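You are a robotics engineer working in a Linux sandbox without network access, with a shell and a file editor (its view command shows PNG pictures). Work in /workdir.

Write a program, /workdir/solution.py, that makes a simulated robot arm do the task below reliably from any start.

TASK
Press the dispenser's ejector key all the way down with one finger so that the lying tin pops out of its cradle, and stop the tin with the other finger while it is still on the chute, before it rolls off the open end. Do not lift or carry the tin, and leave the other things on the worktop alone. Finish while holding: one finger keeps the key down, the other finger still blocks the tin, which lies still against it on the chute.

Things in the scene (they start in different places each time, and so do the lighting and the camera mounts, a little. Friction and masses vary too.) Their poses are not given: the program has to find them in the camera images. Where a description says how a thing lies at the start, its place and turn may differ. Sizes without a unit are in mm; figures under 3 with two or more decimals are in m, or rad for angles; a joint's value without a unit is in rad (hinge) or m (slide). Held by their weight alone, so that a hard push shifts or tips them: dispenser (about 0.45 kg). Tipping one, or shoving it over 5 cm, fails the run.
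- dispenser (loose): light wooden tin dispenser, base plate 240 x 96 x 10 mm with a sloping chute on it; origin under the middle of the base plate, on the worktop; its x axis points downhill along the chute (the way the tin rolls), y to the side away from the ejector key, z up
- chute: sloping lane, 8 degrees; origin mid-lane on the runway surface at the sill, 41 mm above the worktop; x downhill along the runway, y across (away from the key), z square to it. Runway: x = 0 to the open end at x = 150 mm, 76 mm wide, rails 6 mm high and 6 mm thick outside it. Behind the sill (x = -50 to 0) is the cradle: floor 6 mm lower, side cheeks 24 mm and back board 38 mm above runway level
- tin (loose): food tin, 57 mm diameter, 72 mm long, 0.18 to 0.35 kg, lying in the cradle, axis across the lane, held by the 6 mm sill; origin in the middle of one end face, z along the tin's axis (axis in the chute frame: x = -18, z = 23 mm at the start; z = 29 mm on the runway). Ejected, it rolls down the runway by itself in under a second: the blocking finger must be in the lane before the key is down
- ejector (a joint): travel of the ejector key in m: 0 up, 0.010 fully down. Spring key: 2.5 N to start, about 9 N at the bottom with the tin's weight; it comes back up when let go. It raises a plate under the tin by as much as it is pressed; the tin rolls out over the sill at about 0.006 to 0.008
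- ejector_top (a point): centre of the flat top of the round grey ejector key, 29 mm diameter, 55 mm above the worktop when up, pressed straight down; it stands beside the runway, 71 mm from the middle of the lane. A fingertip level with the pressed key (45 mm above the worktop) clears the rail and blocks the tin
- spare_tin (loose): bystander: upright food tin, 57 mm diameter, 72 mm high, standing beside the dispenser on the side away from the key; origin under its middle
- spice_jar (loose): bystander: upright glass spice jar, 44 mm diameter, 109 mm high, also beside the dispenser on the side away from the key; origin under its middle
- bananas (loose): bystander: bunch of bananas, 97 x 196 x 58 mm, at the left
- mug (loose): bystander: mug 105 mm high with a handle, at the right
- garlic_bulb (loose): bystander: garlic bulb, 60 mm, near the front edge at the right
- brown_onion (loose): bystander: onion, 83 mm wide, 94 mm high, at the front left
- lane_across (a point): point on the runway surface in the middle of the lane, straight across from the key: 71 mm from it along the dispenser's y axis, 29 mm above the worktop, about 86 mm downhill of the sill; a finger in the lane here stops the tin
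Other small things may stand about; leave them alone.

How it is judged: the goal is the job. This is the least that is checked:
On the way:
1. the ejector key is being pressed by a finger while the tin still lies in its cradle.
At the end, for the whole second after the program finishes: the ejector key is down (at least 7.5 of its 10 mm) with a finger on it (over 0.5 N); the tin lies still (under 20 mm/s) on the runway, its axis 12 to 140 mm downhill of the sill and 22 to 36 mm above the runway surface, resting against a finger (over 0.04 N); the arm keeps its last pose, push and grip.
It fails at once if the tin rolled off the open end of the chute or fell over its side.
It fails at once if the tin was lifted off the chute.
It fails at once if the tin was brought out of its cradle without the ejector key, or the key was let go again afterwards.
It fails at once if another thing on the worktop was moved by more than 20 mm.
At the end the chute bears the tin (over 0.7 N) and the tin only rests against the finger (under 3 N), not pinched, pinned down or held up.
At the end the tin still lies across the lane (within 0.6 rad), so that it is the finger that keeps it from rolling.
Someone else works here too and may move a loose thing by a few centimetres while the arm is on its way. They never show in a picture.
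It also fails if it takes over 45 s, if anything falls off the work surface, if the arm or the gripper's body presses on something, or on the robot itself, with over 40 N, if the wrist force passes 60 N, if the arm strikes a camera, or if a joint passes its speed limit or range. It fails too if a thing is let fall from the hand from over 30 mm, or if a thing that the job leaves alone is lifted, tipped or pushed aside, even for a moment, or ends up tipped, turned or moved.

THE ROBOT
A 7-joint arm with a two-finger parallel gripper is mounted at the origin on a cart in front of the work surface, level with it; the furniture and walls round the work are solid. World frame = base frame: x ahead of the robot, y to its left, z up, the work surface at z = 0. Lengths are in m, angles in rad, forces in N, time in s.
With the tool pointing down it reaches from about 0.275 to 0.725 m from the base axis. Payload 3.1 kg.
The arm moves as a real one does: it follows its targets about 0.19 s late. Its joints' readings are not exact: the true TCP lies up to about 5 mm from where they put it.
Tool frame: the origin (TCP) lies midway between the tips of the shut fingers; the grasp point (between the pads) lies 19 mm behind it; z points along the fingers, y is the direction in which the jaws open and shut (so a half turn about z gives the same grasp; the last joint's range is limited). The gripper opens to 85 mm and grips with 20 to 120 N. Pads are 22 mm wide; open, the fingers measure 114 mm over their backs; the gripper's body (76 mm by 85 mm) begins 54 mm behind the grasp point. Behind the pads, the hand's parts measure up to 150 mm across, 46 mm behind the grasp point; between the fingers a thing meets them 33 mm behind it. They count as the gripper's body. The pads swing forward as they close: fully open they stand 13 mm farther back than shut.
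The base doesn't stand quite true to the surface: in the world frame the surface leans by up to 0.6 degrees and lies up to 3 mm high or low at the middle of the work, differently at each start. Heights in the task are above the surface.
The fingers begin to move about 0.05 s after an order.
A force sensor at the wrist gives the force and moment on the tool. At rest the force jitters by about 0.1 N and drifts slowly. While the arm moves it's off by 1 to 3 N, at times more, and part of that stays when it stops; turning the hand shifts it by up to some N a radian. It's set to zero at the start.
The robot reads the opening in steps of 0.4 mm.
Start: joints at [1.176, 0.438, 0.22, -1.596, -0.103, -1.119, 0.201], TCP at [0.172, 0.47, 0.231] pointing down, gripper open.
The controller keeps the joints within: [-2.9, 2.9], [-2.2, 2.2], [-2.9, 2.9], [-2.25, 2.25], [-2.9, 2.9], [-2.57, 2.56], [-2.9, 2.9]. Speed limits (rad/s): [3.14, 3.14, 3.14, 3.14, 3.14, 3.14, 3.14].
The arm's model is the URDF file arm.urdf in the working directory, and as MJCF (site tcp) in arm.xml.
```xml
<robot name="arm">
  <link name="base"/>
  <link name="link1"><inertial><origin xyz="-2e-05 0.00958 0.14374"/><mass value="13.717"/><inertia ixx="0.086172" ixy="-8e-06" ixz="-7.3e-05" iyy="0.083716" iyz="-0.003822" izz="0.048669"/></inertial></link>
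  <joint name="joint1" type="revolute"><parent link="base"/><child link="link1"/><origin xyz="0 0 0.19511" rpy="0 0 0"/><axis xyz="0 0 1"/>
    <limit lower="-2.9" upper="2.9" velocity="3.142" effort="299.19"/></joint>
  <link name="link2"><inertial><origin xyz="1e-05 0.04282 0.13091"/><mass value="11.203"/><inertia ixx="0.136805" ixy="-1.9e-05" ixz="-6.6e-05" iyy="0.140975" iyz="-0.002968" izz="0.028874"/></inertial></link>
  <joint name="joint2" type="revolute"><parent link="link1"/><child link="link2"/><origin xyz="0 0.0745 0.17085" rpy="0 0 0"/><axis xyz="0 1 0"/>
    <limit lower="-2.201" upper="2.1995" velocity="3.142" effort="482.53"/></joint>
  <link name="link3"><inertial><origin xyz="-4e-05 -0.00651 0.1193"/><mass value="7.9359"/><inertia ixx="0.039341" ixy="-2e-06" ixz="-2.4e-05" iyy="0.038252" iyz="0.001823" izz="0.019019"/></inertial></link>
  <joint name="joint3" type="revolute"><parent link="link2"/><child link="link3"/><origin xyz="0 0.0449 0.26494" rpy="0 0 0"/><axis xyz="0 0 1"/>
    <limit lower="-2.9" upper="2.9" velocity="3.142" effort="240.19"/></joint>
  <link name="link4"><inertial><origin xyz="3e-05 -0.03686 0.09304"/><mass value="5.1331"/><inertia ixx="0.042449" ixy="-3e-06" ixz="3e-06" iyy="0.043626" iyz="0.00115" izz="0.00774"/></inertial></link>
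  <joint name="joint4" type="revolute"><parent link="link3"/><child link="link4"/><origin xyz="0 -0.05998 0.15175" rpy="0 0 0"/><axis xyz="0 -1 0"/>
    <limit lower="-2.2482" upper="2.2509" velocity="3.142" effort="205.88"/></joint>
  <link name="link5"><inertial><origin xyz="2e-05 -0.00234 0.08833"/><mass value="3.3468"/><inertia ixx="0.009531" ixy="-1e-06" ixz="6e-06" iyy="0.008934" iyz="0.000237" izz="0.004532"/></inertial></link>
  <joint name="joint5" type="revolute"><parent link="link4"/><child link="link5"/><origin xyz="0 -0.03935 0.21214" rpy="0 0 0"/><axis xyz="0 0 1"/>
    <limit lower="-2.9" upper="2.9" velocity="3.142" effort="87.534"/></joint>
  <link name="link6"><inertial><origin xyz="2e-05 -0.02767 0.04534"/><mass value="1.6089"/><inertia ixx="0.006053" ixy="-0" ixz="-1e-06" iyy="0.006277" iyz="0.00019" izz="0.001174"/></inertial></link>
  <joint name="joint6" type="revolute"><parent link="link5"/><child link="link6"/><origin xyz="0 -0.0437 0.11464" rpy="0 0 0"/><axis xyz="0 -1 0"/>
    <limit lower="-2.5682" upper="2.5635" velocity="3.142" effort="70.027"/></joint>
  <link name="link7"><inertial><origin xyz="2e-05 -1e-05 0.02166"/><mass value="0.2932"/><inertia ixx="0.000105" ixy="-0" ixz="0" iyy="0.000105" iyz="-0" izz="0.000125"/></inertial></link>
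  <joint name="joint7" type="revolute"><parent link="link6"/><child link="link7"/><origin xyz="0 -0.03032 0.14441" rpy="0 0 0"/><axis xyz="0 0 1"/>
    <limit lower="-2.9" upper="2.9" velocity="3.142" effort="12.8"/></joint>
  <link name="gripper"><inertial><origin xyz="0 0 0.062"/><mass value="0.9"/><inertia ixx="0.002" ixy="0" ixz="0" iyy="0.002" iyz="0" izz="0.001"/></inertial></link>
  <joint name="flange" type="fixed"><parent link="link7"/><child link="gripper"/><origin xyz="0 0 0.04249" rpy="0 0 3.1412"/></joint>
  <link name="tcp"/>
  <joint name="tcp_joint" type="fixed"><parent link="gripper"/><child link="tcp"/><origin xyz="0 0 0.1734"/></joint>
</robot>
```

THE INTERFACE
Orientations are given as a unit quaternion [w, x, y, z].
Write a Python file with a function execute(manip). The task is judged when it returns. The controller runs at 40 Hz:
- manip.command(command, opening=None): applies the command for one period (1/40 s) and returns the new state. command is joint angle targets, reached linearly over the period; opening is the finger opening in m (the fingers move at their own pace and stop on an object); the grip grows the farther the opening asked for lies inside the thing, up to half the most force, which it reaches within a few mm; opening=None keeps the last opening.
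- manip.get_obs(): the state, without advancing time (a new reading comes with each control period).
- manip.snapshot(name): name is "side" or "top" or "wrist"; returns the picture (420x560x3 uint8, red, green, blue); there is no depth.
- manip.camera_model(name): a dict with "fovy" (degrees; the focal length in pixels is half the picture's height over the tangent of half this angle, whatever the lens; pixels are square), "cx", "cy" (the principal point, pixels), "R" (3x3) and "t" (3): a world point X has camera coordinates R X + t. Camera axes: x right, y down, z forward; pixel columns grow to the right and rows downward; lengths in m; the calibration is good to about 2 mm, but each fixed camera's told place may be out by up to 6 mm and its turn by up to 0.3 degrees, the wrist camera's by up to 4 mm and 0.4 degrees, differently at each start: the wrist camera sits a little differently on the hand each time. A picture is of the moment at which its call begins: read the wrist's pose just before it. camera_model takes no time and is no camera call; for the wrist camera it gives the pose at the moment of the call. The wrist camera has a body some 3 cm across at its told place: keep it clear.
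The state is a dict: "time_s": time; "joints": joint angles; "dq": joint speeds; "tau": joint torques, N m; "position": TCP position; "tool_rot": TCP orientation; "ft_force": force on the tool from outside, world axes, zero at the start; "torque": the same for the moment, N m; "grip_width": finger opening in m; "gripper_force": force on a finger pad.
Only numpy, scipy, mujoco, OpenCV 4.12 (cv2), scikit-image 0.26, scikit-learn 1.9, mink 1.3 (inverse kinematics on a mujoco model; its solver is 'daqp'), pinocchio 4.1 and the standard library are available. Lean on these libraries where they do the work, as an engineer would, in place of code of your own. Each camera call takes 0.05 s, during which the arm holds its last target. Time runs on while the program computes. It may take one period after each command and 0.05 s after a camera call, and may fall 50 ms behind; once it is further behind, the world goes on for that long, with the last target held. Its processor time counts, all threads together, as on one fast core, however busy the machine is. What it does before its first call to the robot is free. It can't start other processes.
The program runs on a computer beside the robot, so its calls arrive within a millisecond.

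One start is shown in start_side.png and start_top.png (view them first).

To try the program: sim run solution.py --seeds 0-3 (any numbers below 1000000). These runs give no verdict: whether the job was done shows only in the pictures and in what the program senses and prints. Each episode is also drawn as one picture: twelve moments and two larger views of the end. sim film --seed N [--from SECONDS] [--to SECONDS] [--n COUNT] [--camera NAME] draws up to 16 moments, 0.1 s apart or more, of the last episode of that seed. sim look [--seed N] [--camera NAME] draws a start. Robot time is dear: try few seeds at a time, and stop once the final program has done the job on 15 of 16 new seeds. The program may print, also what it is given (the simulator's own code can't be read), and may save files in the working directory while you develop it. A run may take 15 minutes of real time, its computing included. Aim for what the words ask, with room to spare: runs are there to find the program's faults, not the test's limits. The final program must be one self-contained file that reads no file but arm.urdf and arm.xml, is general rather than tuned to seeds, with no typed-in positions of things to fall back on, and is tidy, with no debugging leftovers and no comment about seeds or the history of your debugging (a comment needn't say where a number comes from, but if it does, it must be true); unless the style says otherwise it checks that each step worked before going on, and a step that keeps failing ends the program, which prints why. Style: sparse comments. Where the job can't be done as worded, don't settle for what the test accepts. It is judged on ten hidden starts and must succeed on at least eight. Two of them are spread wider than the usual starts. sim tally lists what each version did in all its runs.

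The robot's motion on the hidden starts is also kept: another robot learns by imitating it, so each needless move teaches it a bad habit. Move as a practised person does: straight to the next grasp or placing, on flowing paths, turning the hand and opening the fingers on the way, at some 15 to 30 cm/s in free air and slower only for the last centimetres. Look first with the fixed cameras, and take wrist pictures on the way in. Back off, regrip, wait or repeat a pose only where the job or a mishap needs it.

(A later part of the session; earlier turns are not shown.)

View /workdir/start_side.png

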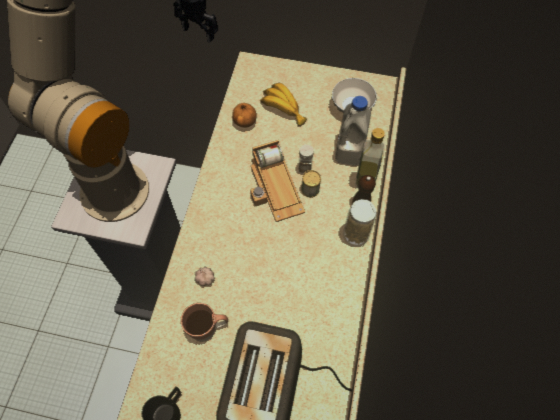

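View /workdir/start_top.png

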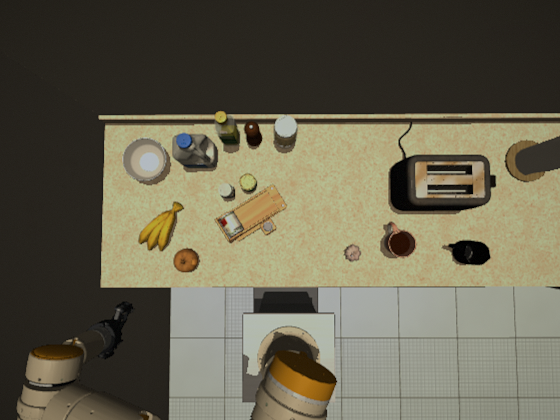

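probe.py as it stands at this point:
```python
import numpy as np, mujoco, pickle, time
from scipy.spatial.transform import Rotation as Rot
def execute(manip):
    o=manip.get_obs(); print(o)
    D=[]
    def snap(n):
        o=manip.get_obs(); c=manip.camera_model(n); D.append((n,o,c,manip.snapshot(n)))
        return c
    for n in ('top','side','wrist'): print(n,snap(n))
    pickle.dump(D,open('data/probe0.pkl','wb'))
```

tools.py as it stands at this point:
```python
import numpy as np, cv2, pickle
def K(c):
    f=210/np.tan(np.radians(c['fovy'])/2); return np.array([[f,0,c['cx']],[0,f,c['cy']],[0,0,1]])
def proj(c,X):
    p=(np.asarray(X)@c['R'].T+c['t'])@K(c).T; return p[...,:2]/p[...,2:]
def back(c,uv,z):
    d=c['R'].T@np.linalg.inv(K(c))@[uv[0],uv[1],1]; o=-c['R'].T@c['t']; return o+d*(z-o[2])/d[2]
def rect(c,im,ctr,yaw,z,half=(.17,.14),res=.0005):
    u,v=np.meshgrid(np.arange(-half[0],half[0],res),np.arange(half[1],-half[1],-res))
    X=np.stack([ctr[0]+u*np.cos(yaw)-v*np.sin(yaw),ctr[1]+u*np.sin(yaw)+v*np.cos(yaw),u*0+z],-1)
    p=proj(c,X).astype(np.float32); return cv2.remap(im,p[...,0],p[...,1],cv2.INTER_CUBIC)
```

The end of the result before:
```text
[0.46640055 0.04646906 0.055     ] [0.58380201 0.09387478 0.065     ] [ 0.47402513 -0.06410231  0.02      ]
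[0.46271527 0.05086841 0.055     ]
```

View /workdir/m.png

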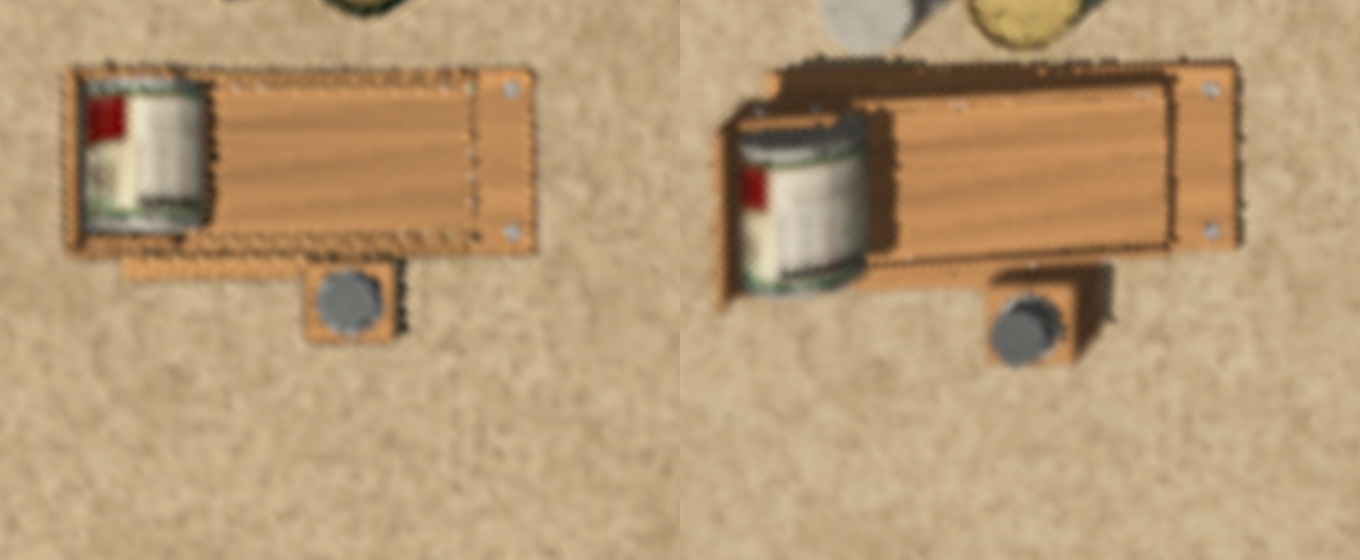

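```bash
cd /workdir; cat > probe.py <<'E'
import numpy as np, mujoco, mink, pickle, time
from scipy.spatial.transform import Rotation as Rot
def execute(manip):
    m=mujoco.MjModel.from_xml_path('arm.xml'); cfg=mink.Configuration(m)
    ft=mink.FrameTask('tcp','site',1.,.5); pt=mink.PostureTask(m,1e-3)
    o=manip.get_obs(); cfg.update(o['joints']); pt.set_target(o['joints'])
    D=[];L=[]
    def snap(n):
        o=manip.get_obs(); c=manip.camera_model(n); D.append((n,o,c,manip.snapshot(n)))
    def go(p,a):
        R=np.array([[np.cos(a),np.sin(a),0],[np.sin(a),-np.cos(a),0],[0,0,-1]])
        ft.set_target(mink.SE3.from_rotation_and_translation(mink.SO3.from_matrix(R),p))
        for _ in range(2): cfg.integrate_inplace(mink.solve_ik(cfg,[ft],.025,'daqp',1e-6),.025)
        o=manip.command(cfg.q,.064); L.append((p.copy(),o)); return o
    snap('top');snap('side')
    yaw=np.radians(-124); a1=yaw+np.pi; a0=np.arctan2(.939,.343)
    key=np.array([.4645,.0487,.055]); g=key+.0355*np.array([-np.sin(yaw),np.cos(yaw),0])+[0,0,.012]
    p0=o['position']; P=[p0,p0+(g-p0)*[.5,.5,0],g+[0,0,.17],g]
    N=130
    for i in range(N+1):
        u=i/N; s=u*u*(3-2*u)
        go((1-s)**3*P[0]+3*s*(1-s)**2*P[1]+3*s*s*(1-s)*P[2]+s**3*P[3],a0+(a1-a0)*s)
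        if i>40 and i%10==0: snap('wrist')
    for i in range(20): o=go(g,a1)
    snap('wrist'); f0=o['ft_force']; p=g.copy()
    for i in range(200):
        p[2]-=.0003; o=go(p,a1)
        if o['ft_force'][2]-f0[2]>12 or p[2]<.028: break
    for i in range(50): go(p,a1)
    snap('wrist');snap('top');snap('side')
    pickle.dump((D,L),open('data/probe1.pkl','wb'))
E
sim run probe.py --seeds 0 --film; python -c "
from tools import *
D,L=pickle.load(open('data/probe1.pkl','rb'))
W=[d for d in D if d[0]=='wrist']; print(len(W))
for d in W: print(d[1]['position'])
ims=[W[i][3][...,::-1] for i in (0,2,3,4,5,6,7,9,10)]
cv2.imwrite('m.png',np.vstack([np.hstack(ims[i:i+3]) for i in (0,3,6)]))
np.set_printoptions(precision=4,suppress=True,linewidth=150)
for p,o in L[120::2]: print(round(o['time_s'],2),round(p[2],4),o['position'],o['ft_force'].round(2),o['torque'].round(2),o['grip_width'],round(o['gripper_force'],2))
"
```

View /workdir/m.png

```text
seed 0: ran (9.5 s)
  peaks (forces smoothed over 0.04 s; joint_speed as a share of its limit): {'wrist_N': 40.45, 'joint_speed': 0.22}
seed 0 drawn, picture: /workdir/pics/film_2_0.png
1 run
11
[0.292251   0.3067186  0.23031412]
[0.3402429  0.24185636 0.22829253]
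[0.38303314 0.17871896 0.21780805]
[0.42236744 0.12473573 0.20204212]
[0.45337971 0.08125535 0.17954821]
[0.4757416  0.05305411 0.14972187]
[0.48790711 0.03760265 0.11788656]
[0.49505725 0.03107854 0.09117708]
[0.49455912 0.02956389 0.07236131]
[0.4941017  0.02932268 0.06710029]
[0.49382382 0.02829577 0.04008205]
3.48 0.0754 [0.4951 0.0311 0.0912] [ 0.62  0.04 -0.26] [-0.02 -0.02 -0.01] 0.064064 0.0
3.58 0.0725 [0.4956 0.0304 0.083 ] [ 0.88 -0.46 -0.62] [-0.02 -0.01 -0.01] 0.064064 0.0
3.62 0.0701 [0.4948 0.0299 0.0797] [ 0.02 -0.61 -1.29] [-0.03  0.   -0.01] 0.064064 0.0
3.67 0.0684 [0.4946 0.0297 0.077 ] [ 0.03 -0.27 -0.17] [-0.02 -0.   -0.01] 0.064064 0.0
3.73 0.0674 [0.4946 0.0296 0.0746] [-0.07 -0.27 -0.22] [-0.01 -0.02  0.01] 0.064064 0.0
3.77 0.067 [0.4946 0.0296 0.0724] [ 0.69 -0.48  0.04] [-0.01 -0.01 -0.01] 0.064064 0.0
3.88 0.067 [0.4942 0.0295 0.0691] [ 0.79 -0.13 -0.21] [-0.   -0.01 -0.02] 0.064064 0.0
3.92 0.067 [0.4941 0.0294 0.0683] [ 0.3  -0.   -0.44] [-0.01 -0.   -0.01] 0.064064 0.0
3.98 0.067 [0.4942 0.0294 0.0679] [ 0.51 -0.2  -0.04] [ 0.   -0.01  0.01] 0.064064 0.0
4.03 0.067 [0.4943 0.0294 0.0676] [ 0.36  0.14 -0.02] [-0.   -0.01 -0.03] 0.064064 0.0
4.08 0.067 [0.4943 0.0294 0.0675] [0.45 0.05 0.14] [-0.   -0.04 -0.02] 0.064064 0.0
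4.12 0.067 [0.4943 0.0294 0.0674] [ 0.44 -0.1   0.06] [ 0.   -0.02  0.01] 0.064064 0.0
4.17 0.067 [0.4943 0.0294 0.0673] [0.43 0.06 0.08] [ 0.01 -0.03 -0.  ] 0.064064 0.0
4.22 0.067 [0.4942 0.0294 0.0672] [ 0.63 -0.14  0.05] [ 0.   -0.02 -0.01] 0.064064 0.0
4.28 0.067 [0.4941 0.0293 0.0672] [0.71 0.03 0.2 ] [ 0.02 -0.02 -0.02] 0.064064 0.0
4.33 0.067 [0.4941 0.0293 0.0671] [ 0.47  0.   -0.29] [-0.01 -0.02 -0.01] 0.064064 0.0
4.42 0.0664 [0.4941 0.0293 0.067 ] [ 0.48  0.07 -0.09] [-0.02 -0.03 -0.01] 0.064064 0.0
4.47 0.0658 [0.4941 0.0293 0.067 ] [ 0.64  0.33 -0.25] [-0.01 -0.03 -0.01] 0.064064 0.0
4.53 0.0652 [0.4941 0.0293 0.0668] [0.62 0.29 0.04] [-0.01 -0.03 -0.01] 0.064064 0.0
4.58 0.0646 [0.4941 0.0293 0.0664] [ 0.56  0.03 -0.19] [-0.02 -0.03  0.01] 0.064064 0.0
4.62 0.064 [0.4941 0.0293 0.0659] [ 0.51 -0.32 -0.05] [-0.   -0.02 -0.01] 0.064064 0.0
4.67 0.0634 [0.494  0.0292 0.0654] [ 0.39 -0.22 -0.32] [ 0.   -0.02  0.  ] 0.064064 0.0
4.72 0.0628 [0.494  0.0292 0.0648] [ 0.7  -0.02 -0.01] [ 0.01 -0.02 -0.  ] 0.064064 0.0
4.78 0.0622 [0.4939 0.0292 0.0642] [ 0.3  -0.48  0.01] [-0.01 -0.01 -0.01] 0.064064 0.0
4.83 0.0616 [0.4939 0.0292 0.0636] [ 0.46 -0.09 -0.36] [-0.   -0.01 -0.01] 0.064064 0.0
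4.88 0.061 [0.4939 0.0291 0.063 ] [ 0.52 -0.44 -0.14] [-0.01 -0.02  0.01] 0.064064 0.0
4.92 0.0604 [0.4939 0.0291 0.0625] [ 0.59 -0.12 -0.09] [ 0.   -0.03  0.01] 0.064064 0.0
4.97 0.0598 [0.4939 0.0291 0.0619] [ 0.5  -0.33 -0.41] [-0.01 -0.01  0.01] 0.064064 0.0
5.03 0.0592 [0.4939 0.0291 0.0613] [ 0.47 -0.11 -0.32] [-0.01 -0.02  0.  ] 0.064064 0.0
5.08 0.0586 [0.4939 0.0291 0.0607] [ 0.66 -0.47 -0.39] [-0.   -0.01 -0.  ] 0.064064 0.0
5.12 0.058 [0.4939 0.029  0.0601] [-0.15 -0.26 -0.29] [-0.01 -0.01 -0.02] 0.064064 0.0
5.17 0.0574 [0.4939 0.029  0.0595] [ 0.21 -0.77 -0.12] [ 0.01 -0.02 -0.  ] 0.064064 0.0
5.22 0.0568 [0.494  0.029  0.0589] [ 0.71 -0.46  0.  ] [-0.01 -0.01 -0.01] 0.064064 0.0
5.28 0.0562 [0.494  0.029  0.0583] [ 0.45 -0.54 -0.01] [ 0.01 -0.02 -0.01] 0.064064 0.0
5.33 0.0556 [0.494  0.029  0.0578] [ 0.65 -0.13 -0.45] [ 0.   -0.02 -0.01] 0.064064 0.0
5.38 0.055 [0.4939 0.0289 0.0572] [0.51 0.15 0.04] [-0.01 -0.03  0.  ] 0.064064 0.0
5.42 0.0544 [0.494  0.0289 0.0566] [ 0.46 -0.19 -0.13] [-0.02 -0.03 -0.01] 0.064064 0.0
5.47 0.0538 [0.4939 0.0289 0.056 ] [ 0.46 -0.22  0.09] [-0.01 -0.01 -0.  ] 0.064064 0.0
5.53 0.0532 [0.4939 0.0289 0.0554] [ 0.57 -0.51  0.12] [-0.02 -0.03  0.  ] 0.064064 0.0
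5.58 0.0526 [0.4939 0.0288 0.0548] [ 0.57 -0.13 -0.16] [-0.02 -0.04  0.01] 0.064064 0.0
5.62 0.052 [0.4939 0.0288 0.0542] [0.34 0.11 0.05] [ 0.   -0.03 -0.  ] 0.064064 0.0
5.67 0.0514 [0.4939 0.0288 0.0536] [ 0.98 -0.17  0.2 ] [ 0.01 -0.03 -0.01] 0.064064 0.0
5.72 0.0508 [0.4939 0.0288 0.053 ] [ 0.94 -0.54  0.26] [ 0.   -0.04 -0.01] 0.064064 0.0
5.78 0.0502 [0.4939 0.0288 0.0524] [ 0.69 -0.35  0.29] [-0.01 -0.04  0.01] 0.064064 0.0
5.83 0.0496 [0.4939 0.0287 0.0518] [ 0.65 -0.28 -0.08] [-0.   -0.03  0.  ] 0.064064 0.0
5.88 0.049 [0.4939 0.0287 0.0512] [ 0.78 -0.33  0.23] [-0.   -0.02 -0.01] 0.064064 0.0
5.92 0.0484 [0.4939 0.0287 0.0506] [1.09 0.03 2.07] [ 0.06  0.02 -0.02] 0.064064 0.97
5.97 0.0478 [0.494  0.0287 0.0502] [-0.1   0.35  4.51] [ 0.21  0.27 -0.  ] 0.064064 2.1
6.03 0.0472 [0.494  0.0287 0.0497] [-0.28  0.55  4.88] [ 0.19  0.31 -0.01] 0.064064 2.28
6.08 0.0466 [0.494  0.0287 0.0491] [-0.48  0.9   4.76] [ 0.27  0.32 -0.01] 0.064064 2.35
6.12 0.046 [0.494  0.0287 0.0484] [-0.44  0.74  4.67] [ 0.23  0.32 -0.02] 0.064064 2.42
6.17 0.0454 [0.494  0.0287 0.0478] [-0.47  0.79  5.19] [ 0.29  0.32 -0.01] 0.064064 2.48
6.22 0.0448 [0.4939 0.0287 0.0472] [-0.55  0.38  4.87] [ 0.29  0.34 -0.02] 0.064064 2.55
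6.28 0.0442 [0.4939 0.0287 0.0466] [-0.56  0.86  5.17] [ 0.32  0.35 -0.01] 0.064064 2.61
6.33 0.0436 [0.4939 0.0287 0.0459] [-0.59  0.76  5.64] [ 0.35  0.35 -0.01] 0.064064 2.65
6.38 0.043 [0.4939 0.0287 0.0454] [-0.05  1.18  5.09] [ 0.34  0.34 -0.02] 0.064064 2.72
6.42 0.0424 [0.4939 0.0287 0.0448] [-0.84  1.16  5.67] [ 0.39  0.4  -0.03] 0.064064 3.03
6.47 0.0418 [0.4939 0.0287 0.0442] [-0.83  1.52  5.24] [ 0.38  0.37 -0.01] 0.064064 2.39
6.53 0.0412 [0.4939 0.0287 0.0435] [-0.65  0.88  4.48] [ 0.36  0.32 -0.03] 0.064064 2.36
6.58 0.0406 [0.4939 0.0287 0.0429] [-0.75  1.28  4.81] [ 0.42  0.33 -0.04] 0.064064 2.44
6.62 0.04 [0.4939 0.0287 0.0423] [-0.8   1.4   5.21] [ 0.42  0.34 -0.01] 0.064064 2.53
6.67 0.0394 [0.4938 0.0285 0.0417] [-1.19  0.52  5.28] [0.18 0.31 0.02] 0.064064 2.74
6.72 0.0388 [0.4938 0.0284 0.0411] [-0.74  1.29  5.72] [ 0.43  0.52 -0.  ] 0.064064 2.72
6.78 0.0382 [0.4938 0.0284 0.0405] [-1.41  1.86  9.91] [ 0.67  0.64 -0.07] 0.064064 5.26
6.83 0.0379 [0.4938 0.0283 0.0404] [-3.3   3.96 17.14] [ 1.18  1.24 -0.09] 0.064064 8.62
6.88 0.0379 [0.4938 0.0284 0.0403] [-4.85  3.76 27.26] [ 1.33  1.8  -0.11] 0.064064 13.89
6.92 0.0379 [0.4938 0.0283 0.0402] [-5.85  5.43 30.91] [ 1.7   2.09 -0.11] 0.064064 15.67
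6.97 0.0379 [0.4938 0.0283 0.0401] [-6.39  5.02 34.75] [ 1.71  2.35 -0.08] 0.064064 17.59
7.03 0.0379 [0.4938 0.0283 0.0401] [-6.81  5.47 36.4 ] [ 1.87  2.49 -0.12] 0.064064 18.49
7.08 0.0379 [0.4938 0.0283 0.0401] [-7.11  5.32 37.41] [ 1.86  2.58 -0.09] 0.064064 18.92
7.12 0.0379 [0.4938 0.0283 0.0401] [-7.49  5.3  38.16] [ 1.91  2.65 -0.1 ] 0.064064 19.3
7.17 0.0379 [0.4938 0.0283 0.0401] [-7.63  5.7  38.34] [ 1.89  2.67 -0.1 ] 0.064064 19.5
7.22 0.0379 [0.4938 0.0283 0.0401] [-7.64  5.58 38.91] [ 1.91  2.7  -0.1 ] 0.064064 19.62
7.28 0.0379 [0.4938 0.0283 0.0401] [-7.54  5.64 38.78] [ 1.93  2.72 -0.09] 0.064064 19.71
7.33 0.0379 [0.4938 0.0283 0.0401] [-7.5   5.66 39.18] [ 1.93  2.71 -0.11] 0.064064 19.75
7.38 0.0379 [0.4938 0.0283 0.0401] [-7.29  5.63 39.05] [ 1.93  2.72 -0.1 ] 0.064064 19.78
7.42 0.0379 [0.4938 0.0283 0.0401] [-7.73  5.59 38.89] [ 1.93  2.7  -0.1 ] 0.064064 19.8
7.47 0.0379 [0.4938 0.0283 0.0401] [-7.59  5.62 39.  ] [ 1.93  2.72 -0.1 ] 0.064064 19.81
7.53 0.0379 [0.4938 0.0283 0.0401] [-7.67  5.54 39.09] [ 1.92  2.71 -0.09] 0.064064 19.81
7.58 0.0379 [0.4938 0.0283 0.0401] [-7.68  5.65 39.2 ] [ 1.92  2.73 -0.1 ] 0.064064 19.82
7.62 0.0379 [0.4938 0.0283 0.0401] [-7.75  5.64 38.93] [ 1.94  2.74 -0.1 ] 0.064064 19.82
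7.67 0.0379 [0.4938 0.0283 0.0401] [-7.69  5.59 39.25] [ 1.94  2.72 -0.11] 0.064064 19.82
7.72 0.0379 [0.4938 0.0283 0.0401] [-7.84  5.45 39.24] [ 1.95  2.73 -0.11] 0.064064 19.82
7.78 0.0379 [0.4938 0.0283 0.0401] [-7.68  5.63 39.21] [ 1.92  2.73 -0.1 ] 0.064064 19.82
7.83 0.0379 [0.4938 0.0283 0.0401] [-7.71  5.57 39.13] [ 1.94  2.72 -0.1 ] 0.064064 19.82
7.88 0.0379 [0.4938 0.0283 0.0401] [-7.65  5.74 38.9 ] [ 1.95  2.73 -0.07] 0.064064 19.82
7.92 0.0379 [0.4938 0.0283 0.0401] [-7.68  5.62 39.28] [ 1.94  2.72 -0.09] 0.064064 19.82
7.97 0.0379 [0.4938 0.0283 0.0401] [-7.79  5.53 39.1 ] [ 1.94  2.74 -0.1 ] 0.064064 19.82
8.03 0.0379 [0.4938 0.0283 0.0401] [-7.61  5.39 39.23] [ 1.93  2.72 -0.09] 0.064064 19.82
```

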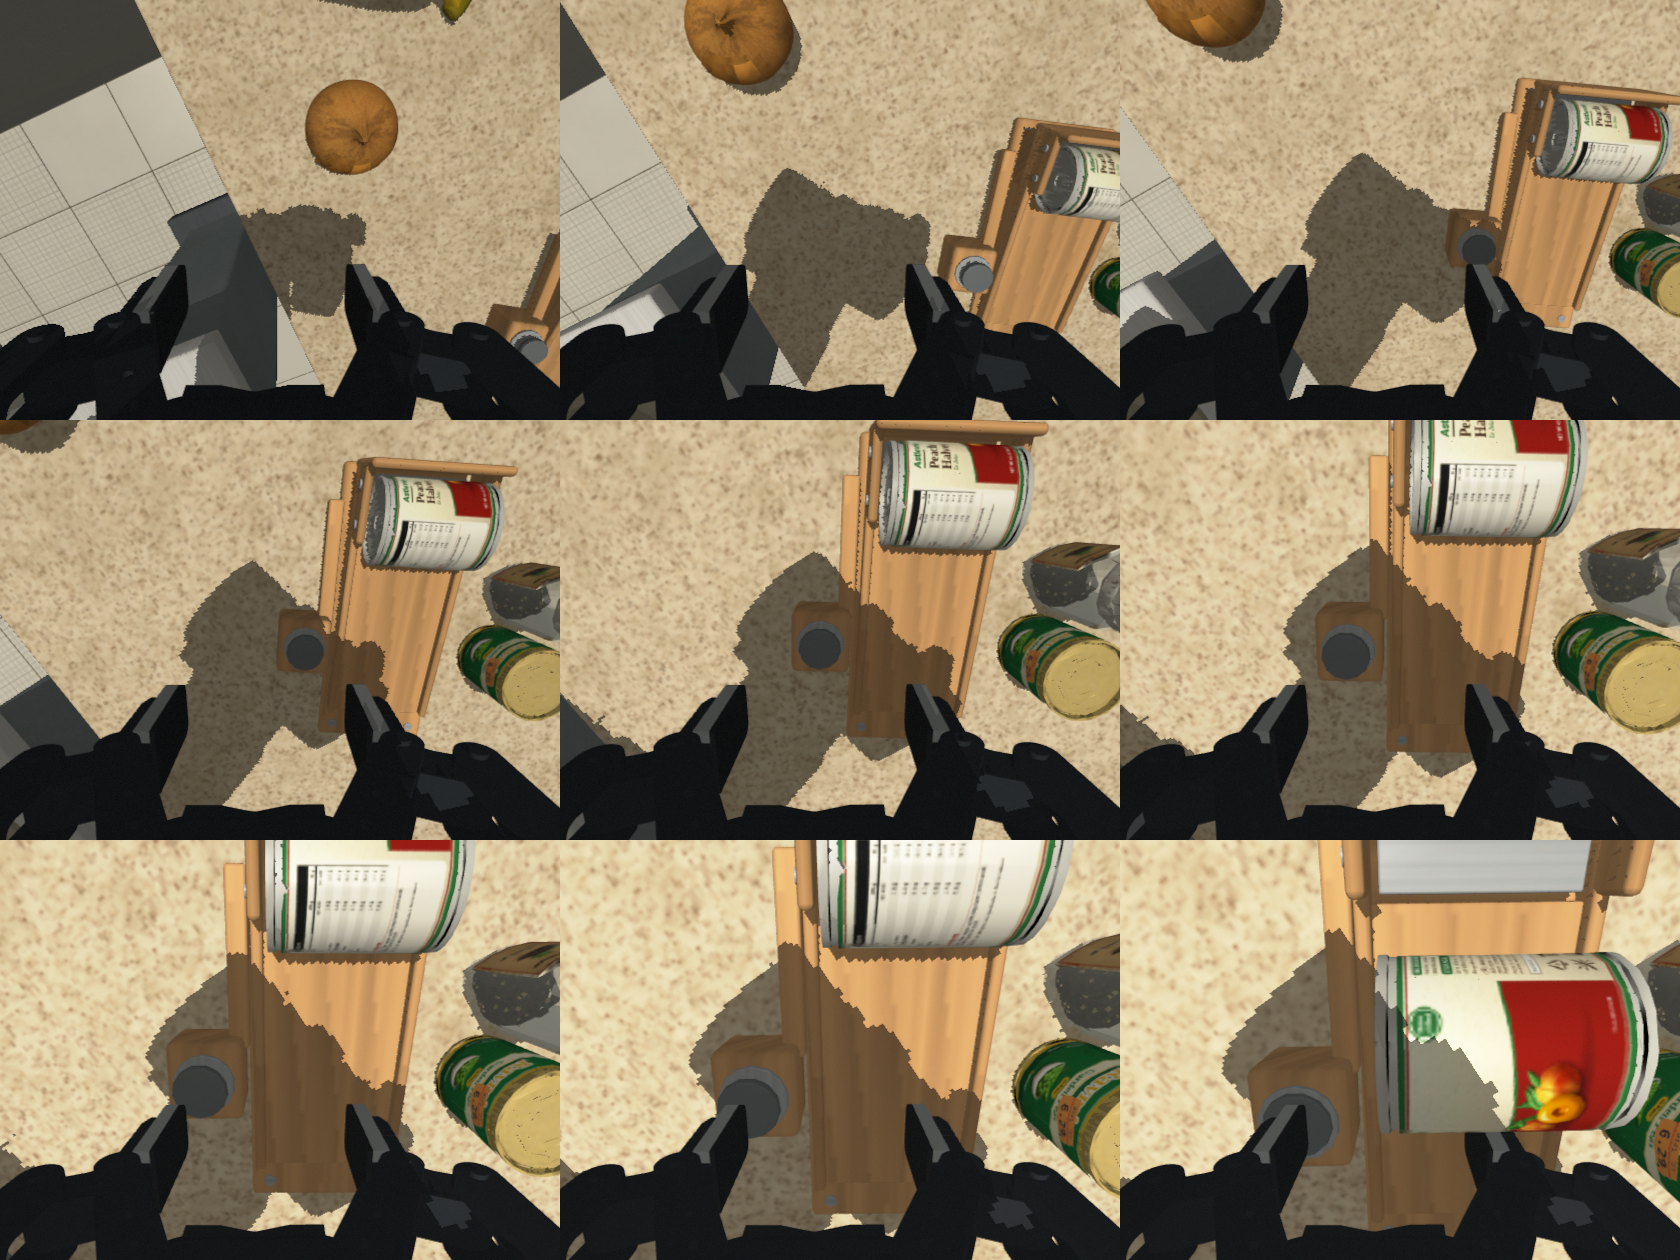

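```bash
cd /workdir; for s in $(seq 0 23); do for c in top side; do f=$(sim look --seed $s --camera $c | awk '{print $2}'); mv $f data/look_${c}_$s.png; done; done; python -c "
from tools import *
D,L=pickle.load(open('data/probe1.pkl','rb'))
rows=[]
for s in range(24):
    im=cv2.imread(f'data/look_top_{s}.png')[130:290,170:370]
    f=im.astype(np.float32)+4
    c=np.log(f[...,2]/f[...,0]); c-=np.median(c)
    g=np.clip(128+c*200,0,255).astype(np.uint8)
    rows.append(np.hstack([im,cv2.cvtColor(g,cv2.COLOR_GRAY2BGR)]))
cv2.imwrite('m.png',np.vstack([np.hstack(rows[i:i+4]) for i in range(0,24,4)]))
W=[d for d in D if d[0]=='wrist']
o=[]
for i in (4,6):
  r=rect(W[i][2],W[i][3],(.515,.03),np.radians(-124),.03,half=(.17,.12),res=.0004)[...,::-1]
  f=r.astype(np.float32)+4;c=np.log(f[...,2]/f[...,0]); c-=np.median(c)
  o.append(np.hstack([r,cv2.cvtColor(np.clip(128+c*200,0,255).astype(np.uint8),cv2.COLOR_GRAY2BGR)]))
cv2.imwrite('m2.png',np.vstack(o))
"
```

View /workdir/m.png

View /workdir/m2.png

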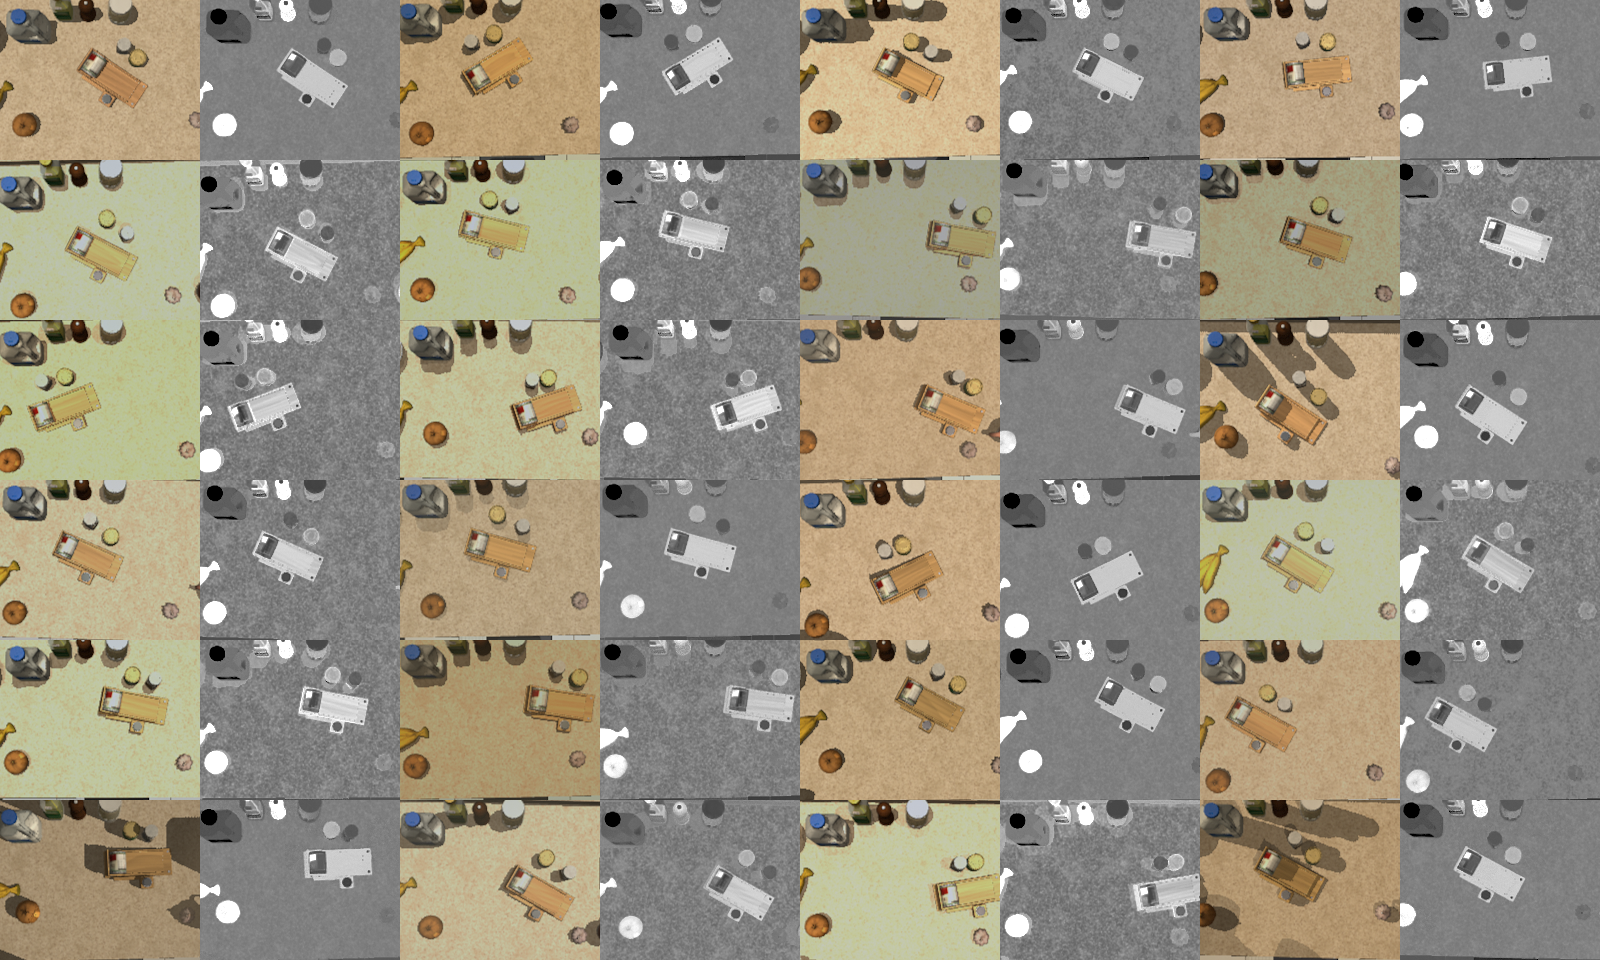

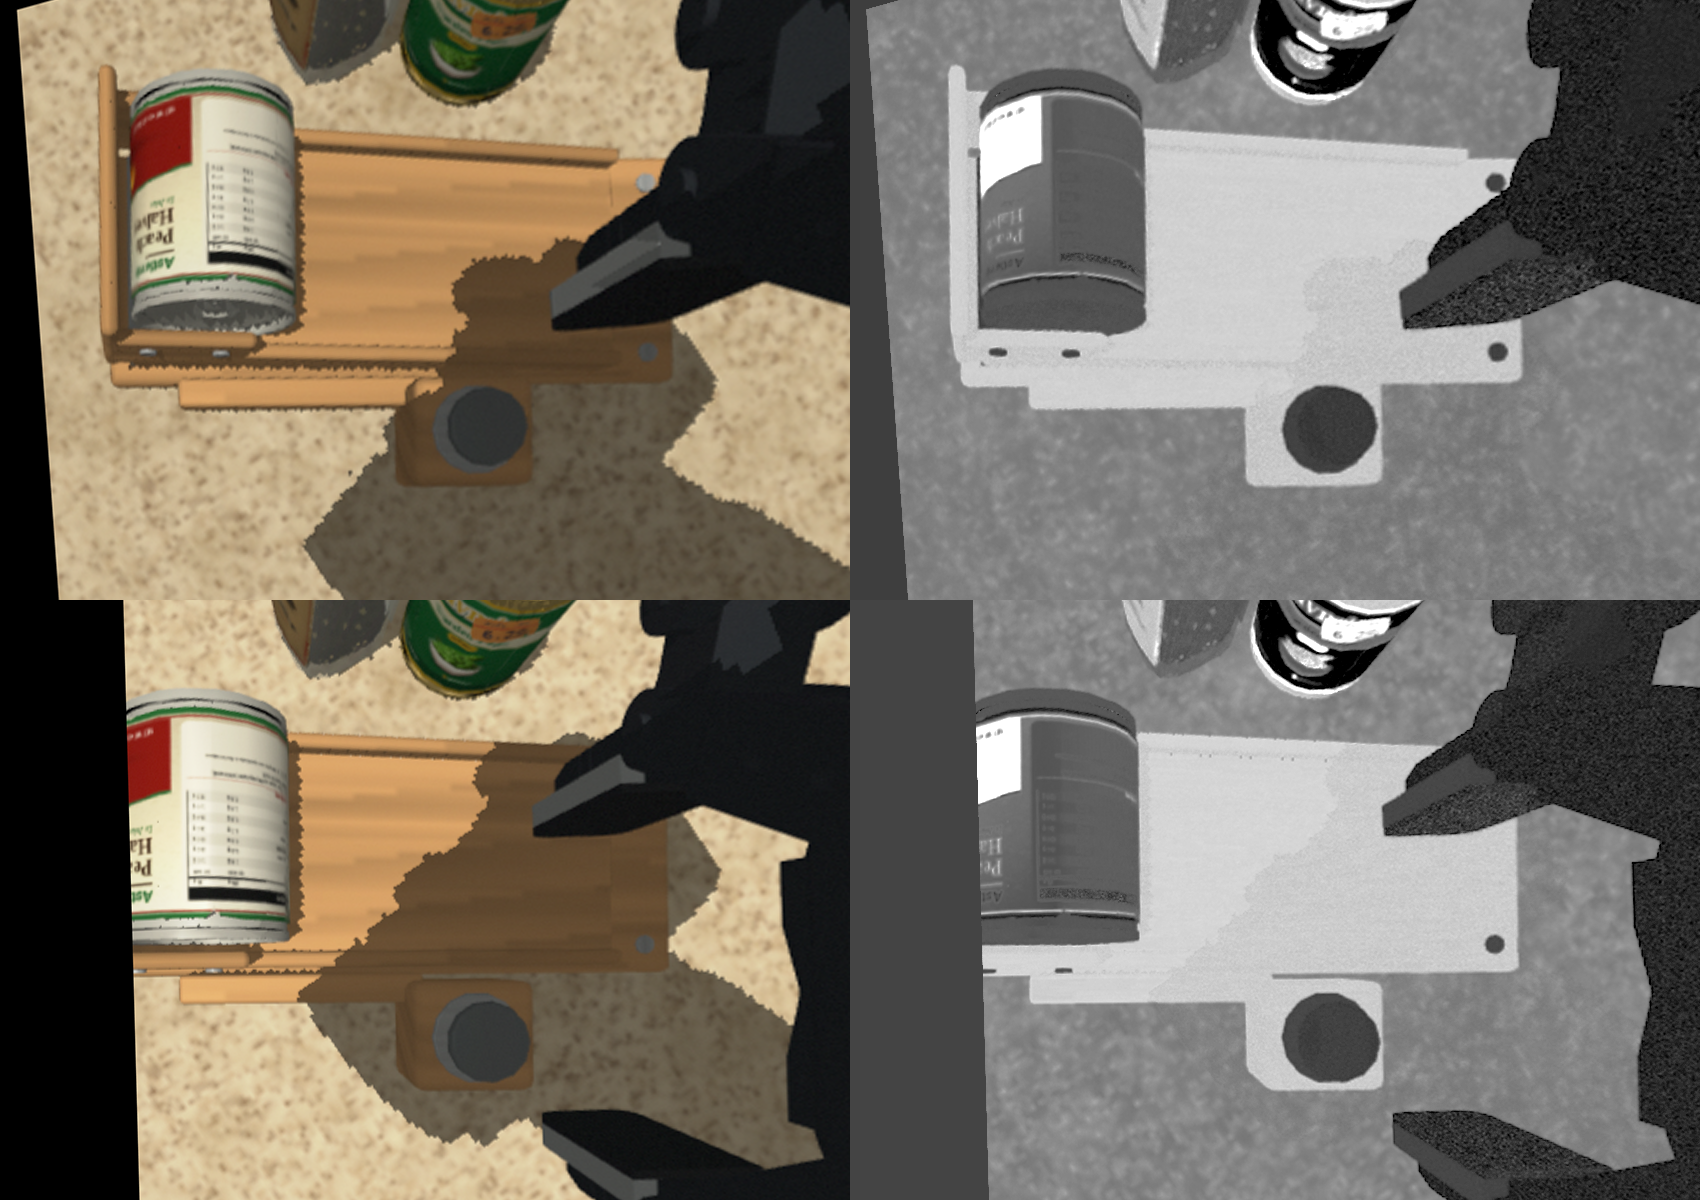

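```bash
cd /workdir; cat > solution.py <<'E'
"""Press the dispenser's key with one finger while the other finger stops the tin.

A pose is (x, y, z, yaw). The dispenser is found by matching a 3-D sketch of it to the
pictures' warmth, log(red / blue), which shadows hardly change.
"""
import itertools

import cv2
import mink
import mujoco
import numpy as np
from scipy.interpolate import BPoly
from scipy.spatial.transform import Rotation

cv2.setNumThreads(1)

DT = 1 / 40

# Dispenser frame
SLOPE = np.radians(8)
SILL = np.array([-0.062, 0.0, 0.041])
KEY = np.array([0.0232, -0.071, 0.055])
KEY_TRAVEL = 0.010
TIN_RADIUS = 0.0285
TIN_IN_CRADLE = (-0.018, 0.023)
TIN_AT_FINGER = (0.043, 0.029)

# Hand
OPENING = 0.064         # puts the fingertips as far apart as the key and the lane's middle
TIP_SETBACK = 0.004     # fingertips behind the TCP at that opening
WRIST_RANGE = 2.7

# Vision
PLANE = 0.035           # height of the plane on which pictures and sketch are compared
WOOD_WARMTH = 0.43      # wood's warmth above the worktop's
WOOD, TIN, GREY = 1.0, -0.6, -0.9
MIN_MATCH = 0.75

# Motion
CRUISE, TOUCH_SPEED = 0.28, 0.02
ACCEL, BRAKE = 0.6, 0.35
SLOW_ZONE = 0.008
HOVER = 0.018
LOOK_AT = (0.17, 0.085, 0.03)   # path left to the key at each wrist picture
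HOLD_FORCE, JAM_FORCE = 12.0, 16.0
ATTEMPTS = 3


class Failure(Exception):
    pass


class Missed(Failure):
    """The key has not been pressed, so the hand may still back off."""


def wrap(angle):
    return (angle + np.pi) % (2 * np.pi) - np.pi


def place(pose, points):
    c, s = np.cos(pose[3]), np.sin(pose[3])
    return np.asarray(points) @ np.array([[c, s, 0], [-s, c, 0], [0, 0, 1]]) + pose[:3]


def box(x, y, z):
    return np.array(list(itertools.product(x, y, z)), float)


def ring(radius):
    angles = np.linspace(0, 2 * np.pi, 24, endpoint=False)
    return radius * np.c_[np.cos(angles), np.sin(angles)]


def on_chute(points):
    return Rotation.from_euler("y", SLOPE).apply(points) + SILL


def post(radius, heights):
    return np.array([(*(KEY[:2] + p), z) for p in ring(radius) for z in heights])


def tin(axis):
    return on_chute([(x, y, z) for x, z in ring(TIN_RADIUS) + axis for y in (-0.036, 0.036)])


# Convex solids and their shades, in painting order.
DISPENSER = [
    (box((-0.120, 0.120), (-0.048, 0.048), (0, 0.010)), WOOD),
    (box((-0.089, KEY[0]), (-0.058, -0.048), (0, 0.010)), WOOD),
    (KEY * (1, 1, 0) + box((-0.021, 0.021), (-0.021, 0.021), (0, 0.040)), WOOD),
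    (on_chute(box((-0.050, 0.150), (-0.044, 0.044), (-0.010, 0.006))), WOOD),
    (on_chute(box((-0.056, -0.050), (-0.044, 0.044), (-0.010, 0.038))), WOOD),
    (on_chute(box((-0.050, 0.0), (-0.044, 0.044), (-0.010, 0.024))), WOOD),
    (post(0.0172, (0.040, 0.043)), GREY),
    (post(0.0145, (0.043, KEY[2])), GREY),
    (tin(TIN_IN_CRADLE), TIN),
]

# Generous outline of the hand in the tool frame, to mask it in wrist pictures.
HAND = [box((-0.04, 0.04), (-0.045, 0.045), (-0.09, -0.070))] + [
    part * (1, side, 1) for side in (-1, 1) for part in (
        box((-0.015, 0.015), (0.028, 0.044), (-0.05, -0.002)),
        box((-0.023, 0.023), (0.020, 0.075), (-0.09, -0.042)))]


def paint(canvas, pixels, value):
    hull = cv2.convexHull(np.round(pixels * 16).astype(np.int32))
    cv2.fillConvexPoly(canvas, hull, value, shift=4)


class Grid:
    """A square, level patch of the world, sampled as a picture."""

    def __init__(self, centre, half, step):
        self.size = 2 * round(half / step) + 1
        self.step = step
        self.corner = np.array(centre[:3]) + (-step * (self.size // 2),) * 2 + (PLANE,) \
            if False else np.array(centre[:3]) + [-step * (self.size // 2)] * 2 + [PLANE]
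E
python - <<'E'
s=open('/workdir/solution.py').read()
s=s[:s.index("class Grid:")]
s+='''class Grid:
    """A level square patch around a pose, sampled as a picture."""

    def __init__(self, pose, half, step):
        self.step, self.middle = step, round(half / step)
        self.shape = (2 * self.middle + 1,) * 2
        self.corner = pose[:3] + (-step * self.middle, -step * self.middle, PLANE)

    def pixels(self, points, eye):
        rays = points - eye
        hits = eye + rays * (self.corner[2] - eye[2]) / rays[:, 2:]
        return (hits - self.corner)[:, :2] / self.step

    def point(self, pixel):
        return self.corner + self.step * np.array([*pixel, 0])

    def sketch(self, pose, eye):
        canvas = np.zeros(self.shape, np.float32)
        for solid, shade in DISPENSER:
            paint(canvas, self.pixels(place(pose, solid), eye), shade)
        return canvas


class View:
    """One picture as shades: 0 for the worktop, 1 for wood, negative for grey things."""

    def __init__(self, camera, picture, state=None):
        height, width = picture.shape[:2]
        focal = height / 2 / np.tan(np.radians(camera["fovy"]) / 2)
        lens = np.array([[focal, 0, camera["cx"]], [0, focal, camera["cy"]], [0, 0, 1]])
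        self.projection = lens @ np.c_[camera["R"], camera["t"]]
        self.eye = -np.transpose(camera["R"]) @ camera["t"]
        self.picture = picture
        self.clear = np.ones((height, width), np.float32)
        if state is not None:
            tool = Rotation.from_quat(state["tool_rot"], scalar_first=True)
            for part in HAND:
                paint(self.clear, self.project(tool.apply(part) + state["position"]), 0)
        colour = cv2.blur(picture.astype(np.float32), (2, 2) if False else (3, 3)) + 1
        self.warmth = cv2.log(colour[..., 0] / colour[..., 2]) / WOOD_WARMTH

    def project(self, points):
        image = np.c_[points, np.ones(len(points))] @ self.projection.T
        return image[:, :2] / image[:, 2:]

    def rectify(self, grid):
        """Shades on the grid, and where they are usable."""
        homography = np.c_[self.projection[:, :2] * grid.step, self.projection @ [*grid.corner, 1]]
        warmth, clear = (cv2.warpPerspective(layer, homography, grid.shape,
                                             flags=cv2.INTER_LINEAR | cv2.WARP_INVERSE_MAP)
                         for layer in (self.warmth, self.clear))
        usable = clear > 0.99
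        if usable.sum() < 100:
            raise Missed("the dispenser is out of the camera's view")
        shades = warmth - np.median(warmth[usable][::7])
        usable &= shades < 1.9
        return np.clip(shades, GREY, WOOD) * usable, usable

    def search(self, pose, reach, turns, step):
        """The best-matching pose within reach of the given one."""
        small, large = Grid(pose, 0.16, step), Grid(pose, 0.16 + reach, step)
        shades, usable = self.rectify(large)
        seen = np.dstack([shades, usable]).astype(np.float32)
        found = []
        for turn in turns:
            sketch = small.sketch(pose + (0, 0, 0, turn), self.eye)
            # How much better than bare worktop the sketch explains the picture, in squared error.
            gain = cv2.matchTemplate(seen, np.dstack([2 * sketch, -sketch ** 2]), cv2.TM_CCORR)
            _, best, _, pixel = cv2.minMaxLoc(gain)
            shift = (np.array(pixel) + small.middle - large.middle) * step
            found.append((best, (*shift, 0, turn)))
        return pose + max(found)[1]

    def refine(self, pose, step, fit_height):
        """Align the sketch with the picture; returns the pose and the correlation."""
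        grid = Grid(pose, 0.16, step)
        shades, usable = self.rectify(grid)
        sketch = grid.sketch(pose, self.eye)
        band = np.ones((2 * round(0.01 / step) + 1,) * 2, np.uint8)
        mask = cv2.dilate(np.uint8(sketch != 0), band) & cv2.erode(np.uint8(usable), None)
        try:
            match, warp = cv2.findTransformECC(
                sketch, shades, np.eye(2, 3, dtype=np.float32),
                cv2.MOTION_AFFINE if fit_height else cv2.MOTION_EUCLIDEAN,
                (cv2.TERM_CRITERIA_COUNT | cv2.TERM_CRITERIA_EPS, 12, 1e-3), mask, 5)
        except cv2.error:
            return pose, 0.0
        turn = complex(warp[0, 0] + warp[1, 1], warp[1, 0] - warp[0, 1]) / 2
        key = grid.pixels(place(pose, [KEY]), self.eye)[0]
        # A dispenser that looks larger than its sketch is nearer the camera.
        moved = self.eye + (grid.point(warp @ (*key, 1)) - self.eye) / abs(turn)
        yaw = pose[3] + np.angle(turn)
        offset = place(np.array([0, 0, 0, np.angle(turn)]), pose[:3] - grid.point(key))
        return np.array([*(moved + offset), yaw]), match
'''
s=s.replace("(2, 2) if False else (3, 3)","(3, 3)")
open('/workdir/solution.py','w').write(s)
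E
cat > t1.py <<'E'
from solution import *
import solution as S, pickle, time
np.set_printoptions(precision=4,suppress=True,linewidth=150)
D,L=pickle.load(open('data/probe1.pkl','rb'))
print(L[-1][1]['joints'])
t=time.time(); v=View(D[0][2],D[0][3]); p=v.search(np.array([.5,0,0,0.]),.33,np.radians(np.arange(0,360,10)),.007); print(p,time.time()-t)
for d in D[:2]:
    v=View(d[2],d[3]); q,m=v.refine(p,.003,False); q,m=v.refine(q,.003,False); print(q,m,place(q,KEY))
ims=[]
for d in D[4:12]:
    t=time.time(); v=View(d[2],d[3],d[1]); t1=time.time()
    p=v.search(q,.06,np.radians(np.arange(-24,25,6)),.004); t2=time.time()
    p,m=v.refine(p,.003,True); t3=time.time(); p,m=v.refine(p,.0015,True); t4=time.time()
    print(d[1]['position'],p,round(m,3),place(p,KEY),np.diff([t,t1,t2,t3,t4]))
    g=Grid(p,.15,.0007); sh,us=v.rectify(g); sk=g.sketch(p,v.eye)
    im=np.dstack([sh,sh,sk])*120+128; im[~us]*=.3
    ims.append(im.astype(np.uint8))
im=D[-4][3][...,::-1].copy(); im[v.clear==0,2]+=60; cv2.imwrite('m2.png',im)
cv2.imwrite('m.png',np.vstack([np.hstack(ims[:4]),np.hstack(ims[4:])]))
E
python t1.py
```

View /workdir/m.png

View /workdir/m2.png

```text
[ 0.1786  0.7913 -0.0177 -1.6986  0.0196 -0.6525 -0.8246]
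[0.542  0.035  0.     4.1888] 0.3466038703918457
[0.5403 0.0324 0.     4.1222] 0.9623774520832225 [0.4684 0.0526 0.055 ]
[0.5303 0.0397 0.     4.1544] 0.948449113124227 [0.4578 0.0577 0.055 ]
[0.383  0.1787 0.2178] [ 0.5352  0.0195 -0.0034  4.1071] 0.92 [0.4636 0.0409 0.0516] [0.003  0.0519 0.0105 0.0267]
[0.4224 0.1247 0.202 ] [ 0.5332  0.0221 -0.0017  4.1043] 0.947 [0.4617 0.0436 0.0533] [0.0037 0.051  0.0082 0.0336]
[0.4534 0.0813 0.1795] [ 0.5336  0.0242 -0.0007  4.118 ] 0.979 [0.4618 0.0447 0.0543] [0.0039 0.0525 0.0091 0.0298]
[0.4757 0.0531 0.1497] [0.5336 0.0251 0.0007 4.1267] 0.984 [0.4616 0.0451 0.0557] [0.0045 0.0518 0.0061 0.0267]
[0.4879 0.0376 0.1179] [0.5338 0.0248 0.0055 4.1195] 0.989 [0.462  0.0452 0.0605] [0.0041 0.0523 0.0061 0.0273]
[0.4951 0.0311 0.0912] [0.5337 0.0243 0.0063 4.114 ] 0.987 [0.462  0.0451 0.0613] [0.0052 0.0547 0.0078 0.0334]
[0.4946 0.0296 0.0724] [0.5338 0.0244 0.0059 4.1155] 0.985 [0.4621 0.0451 0.0609] [0.0036 0.0535 0.0077 0.0325]
[0.4941 0.0293 0.0671] [0.5332 0.0246 0.0057 4.114 ] 0.984 [0.4614 0.0454 0.0607] [0.0054 0.0557 0.0077 0.0322]
```

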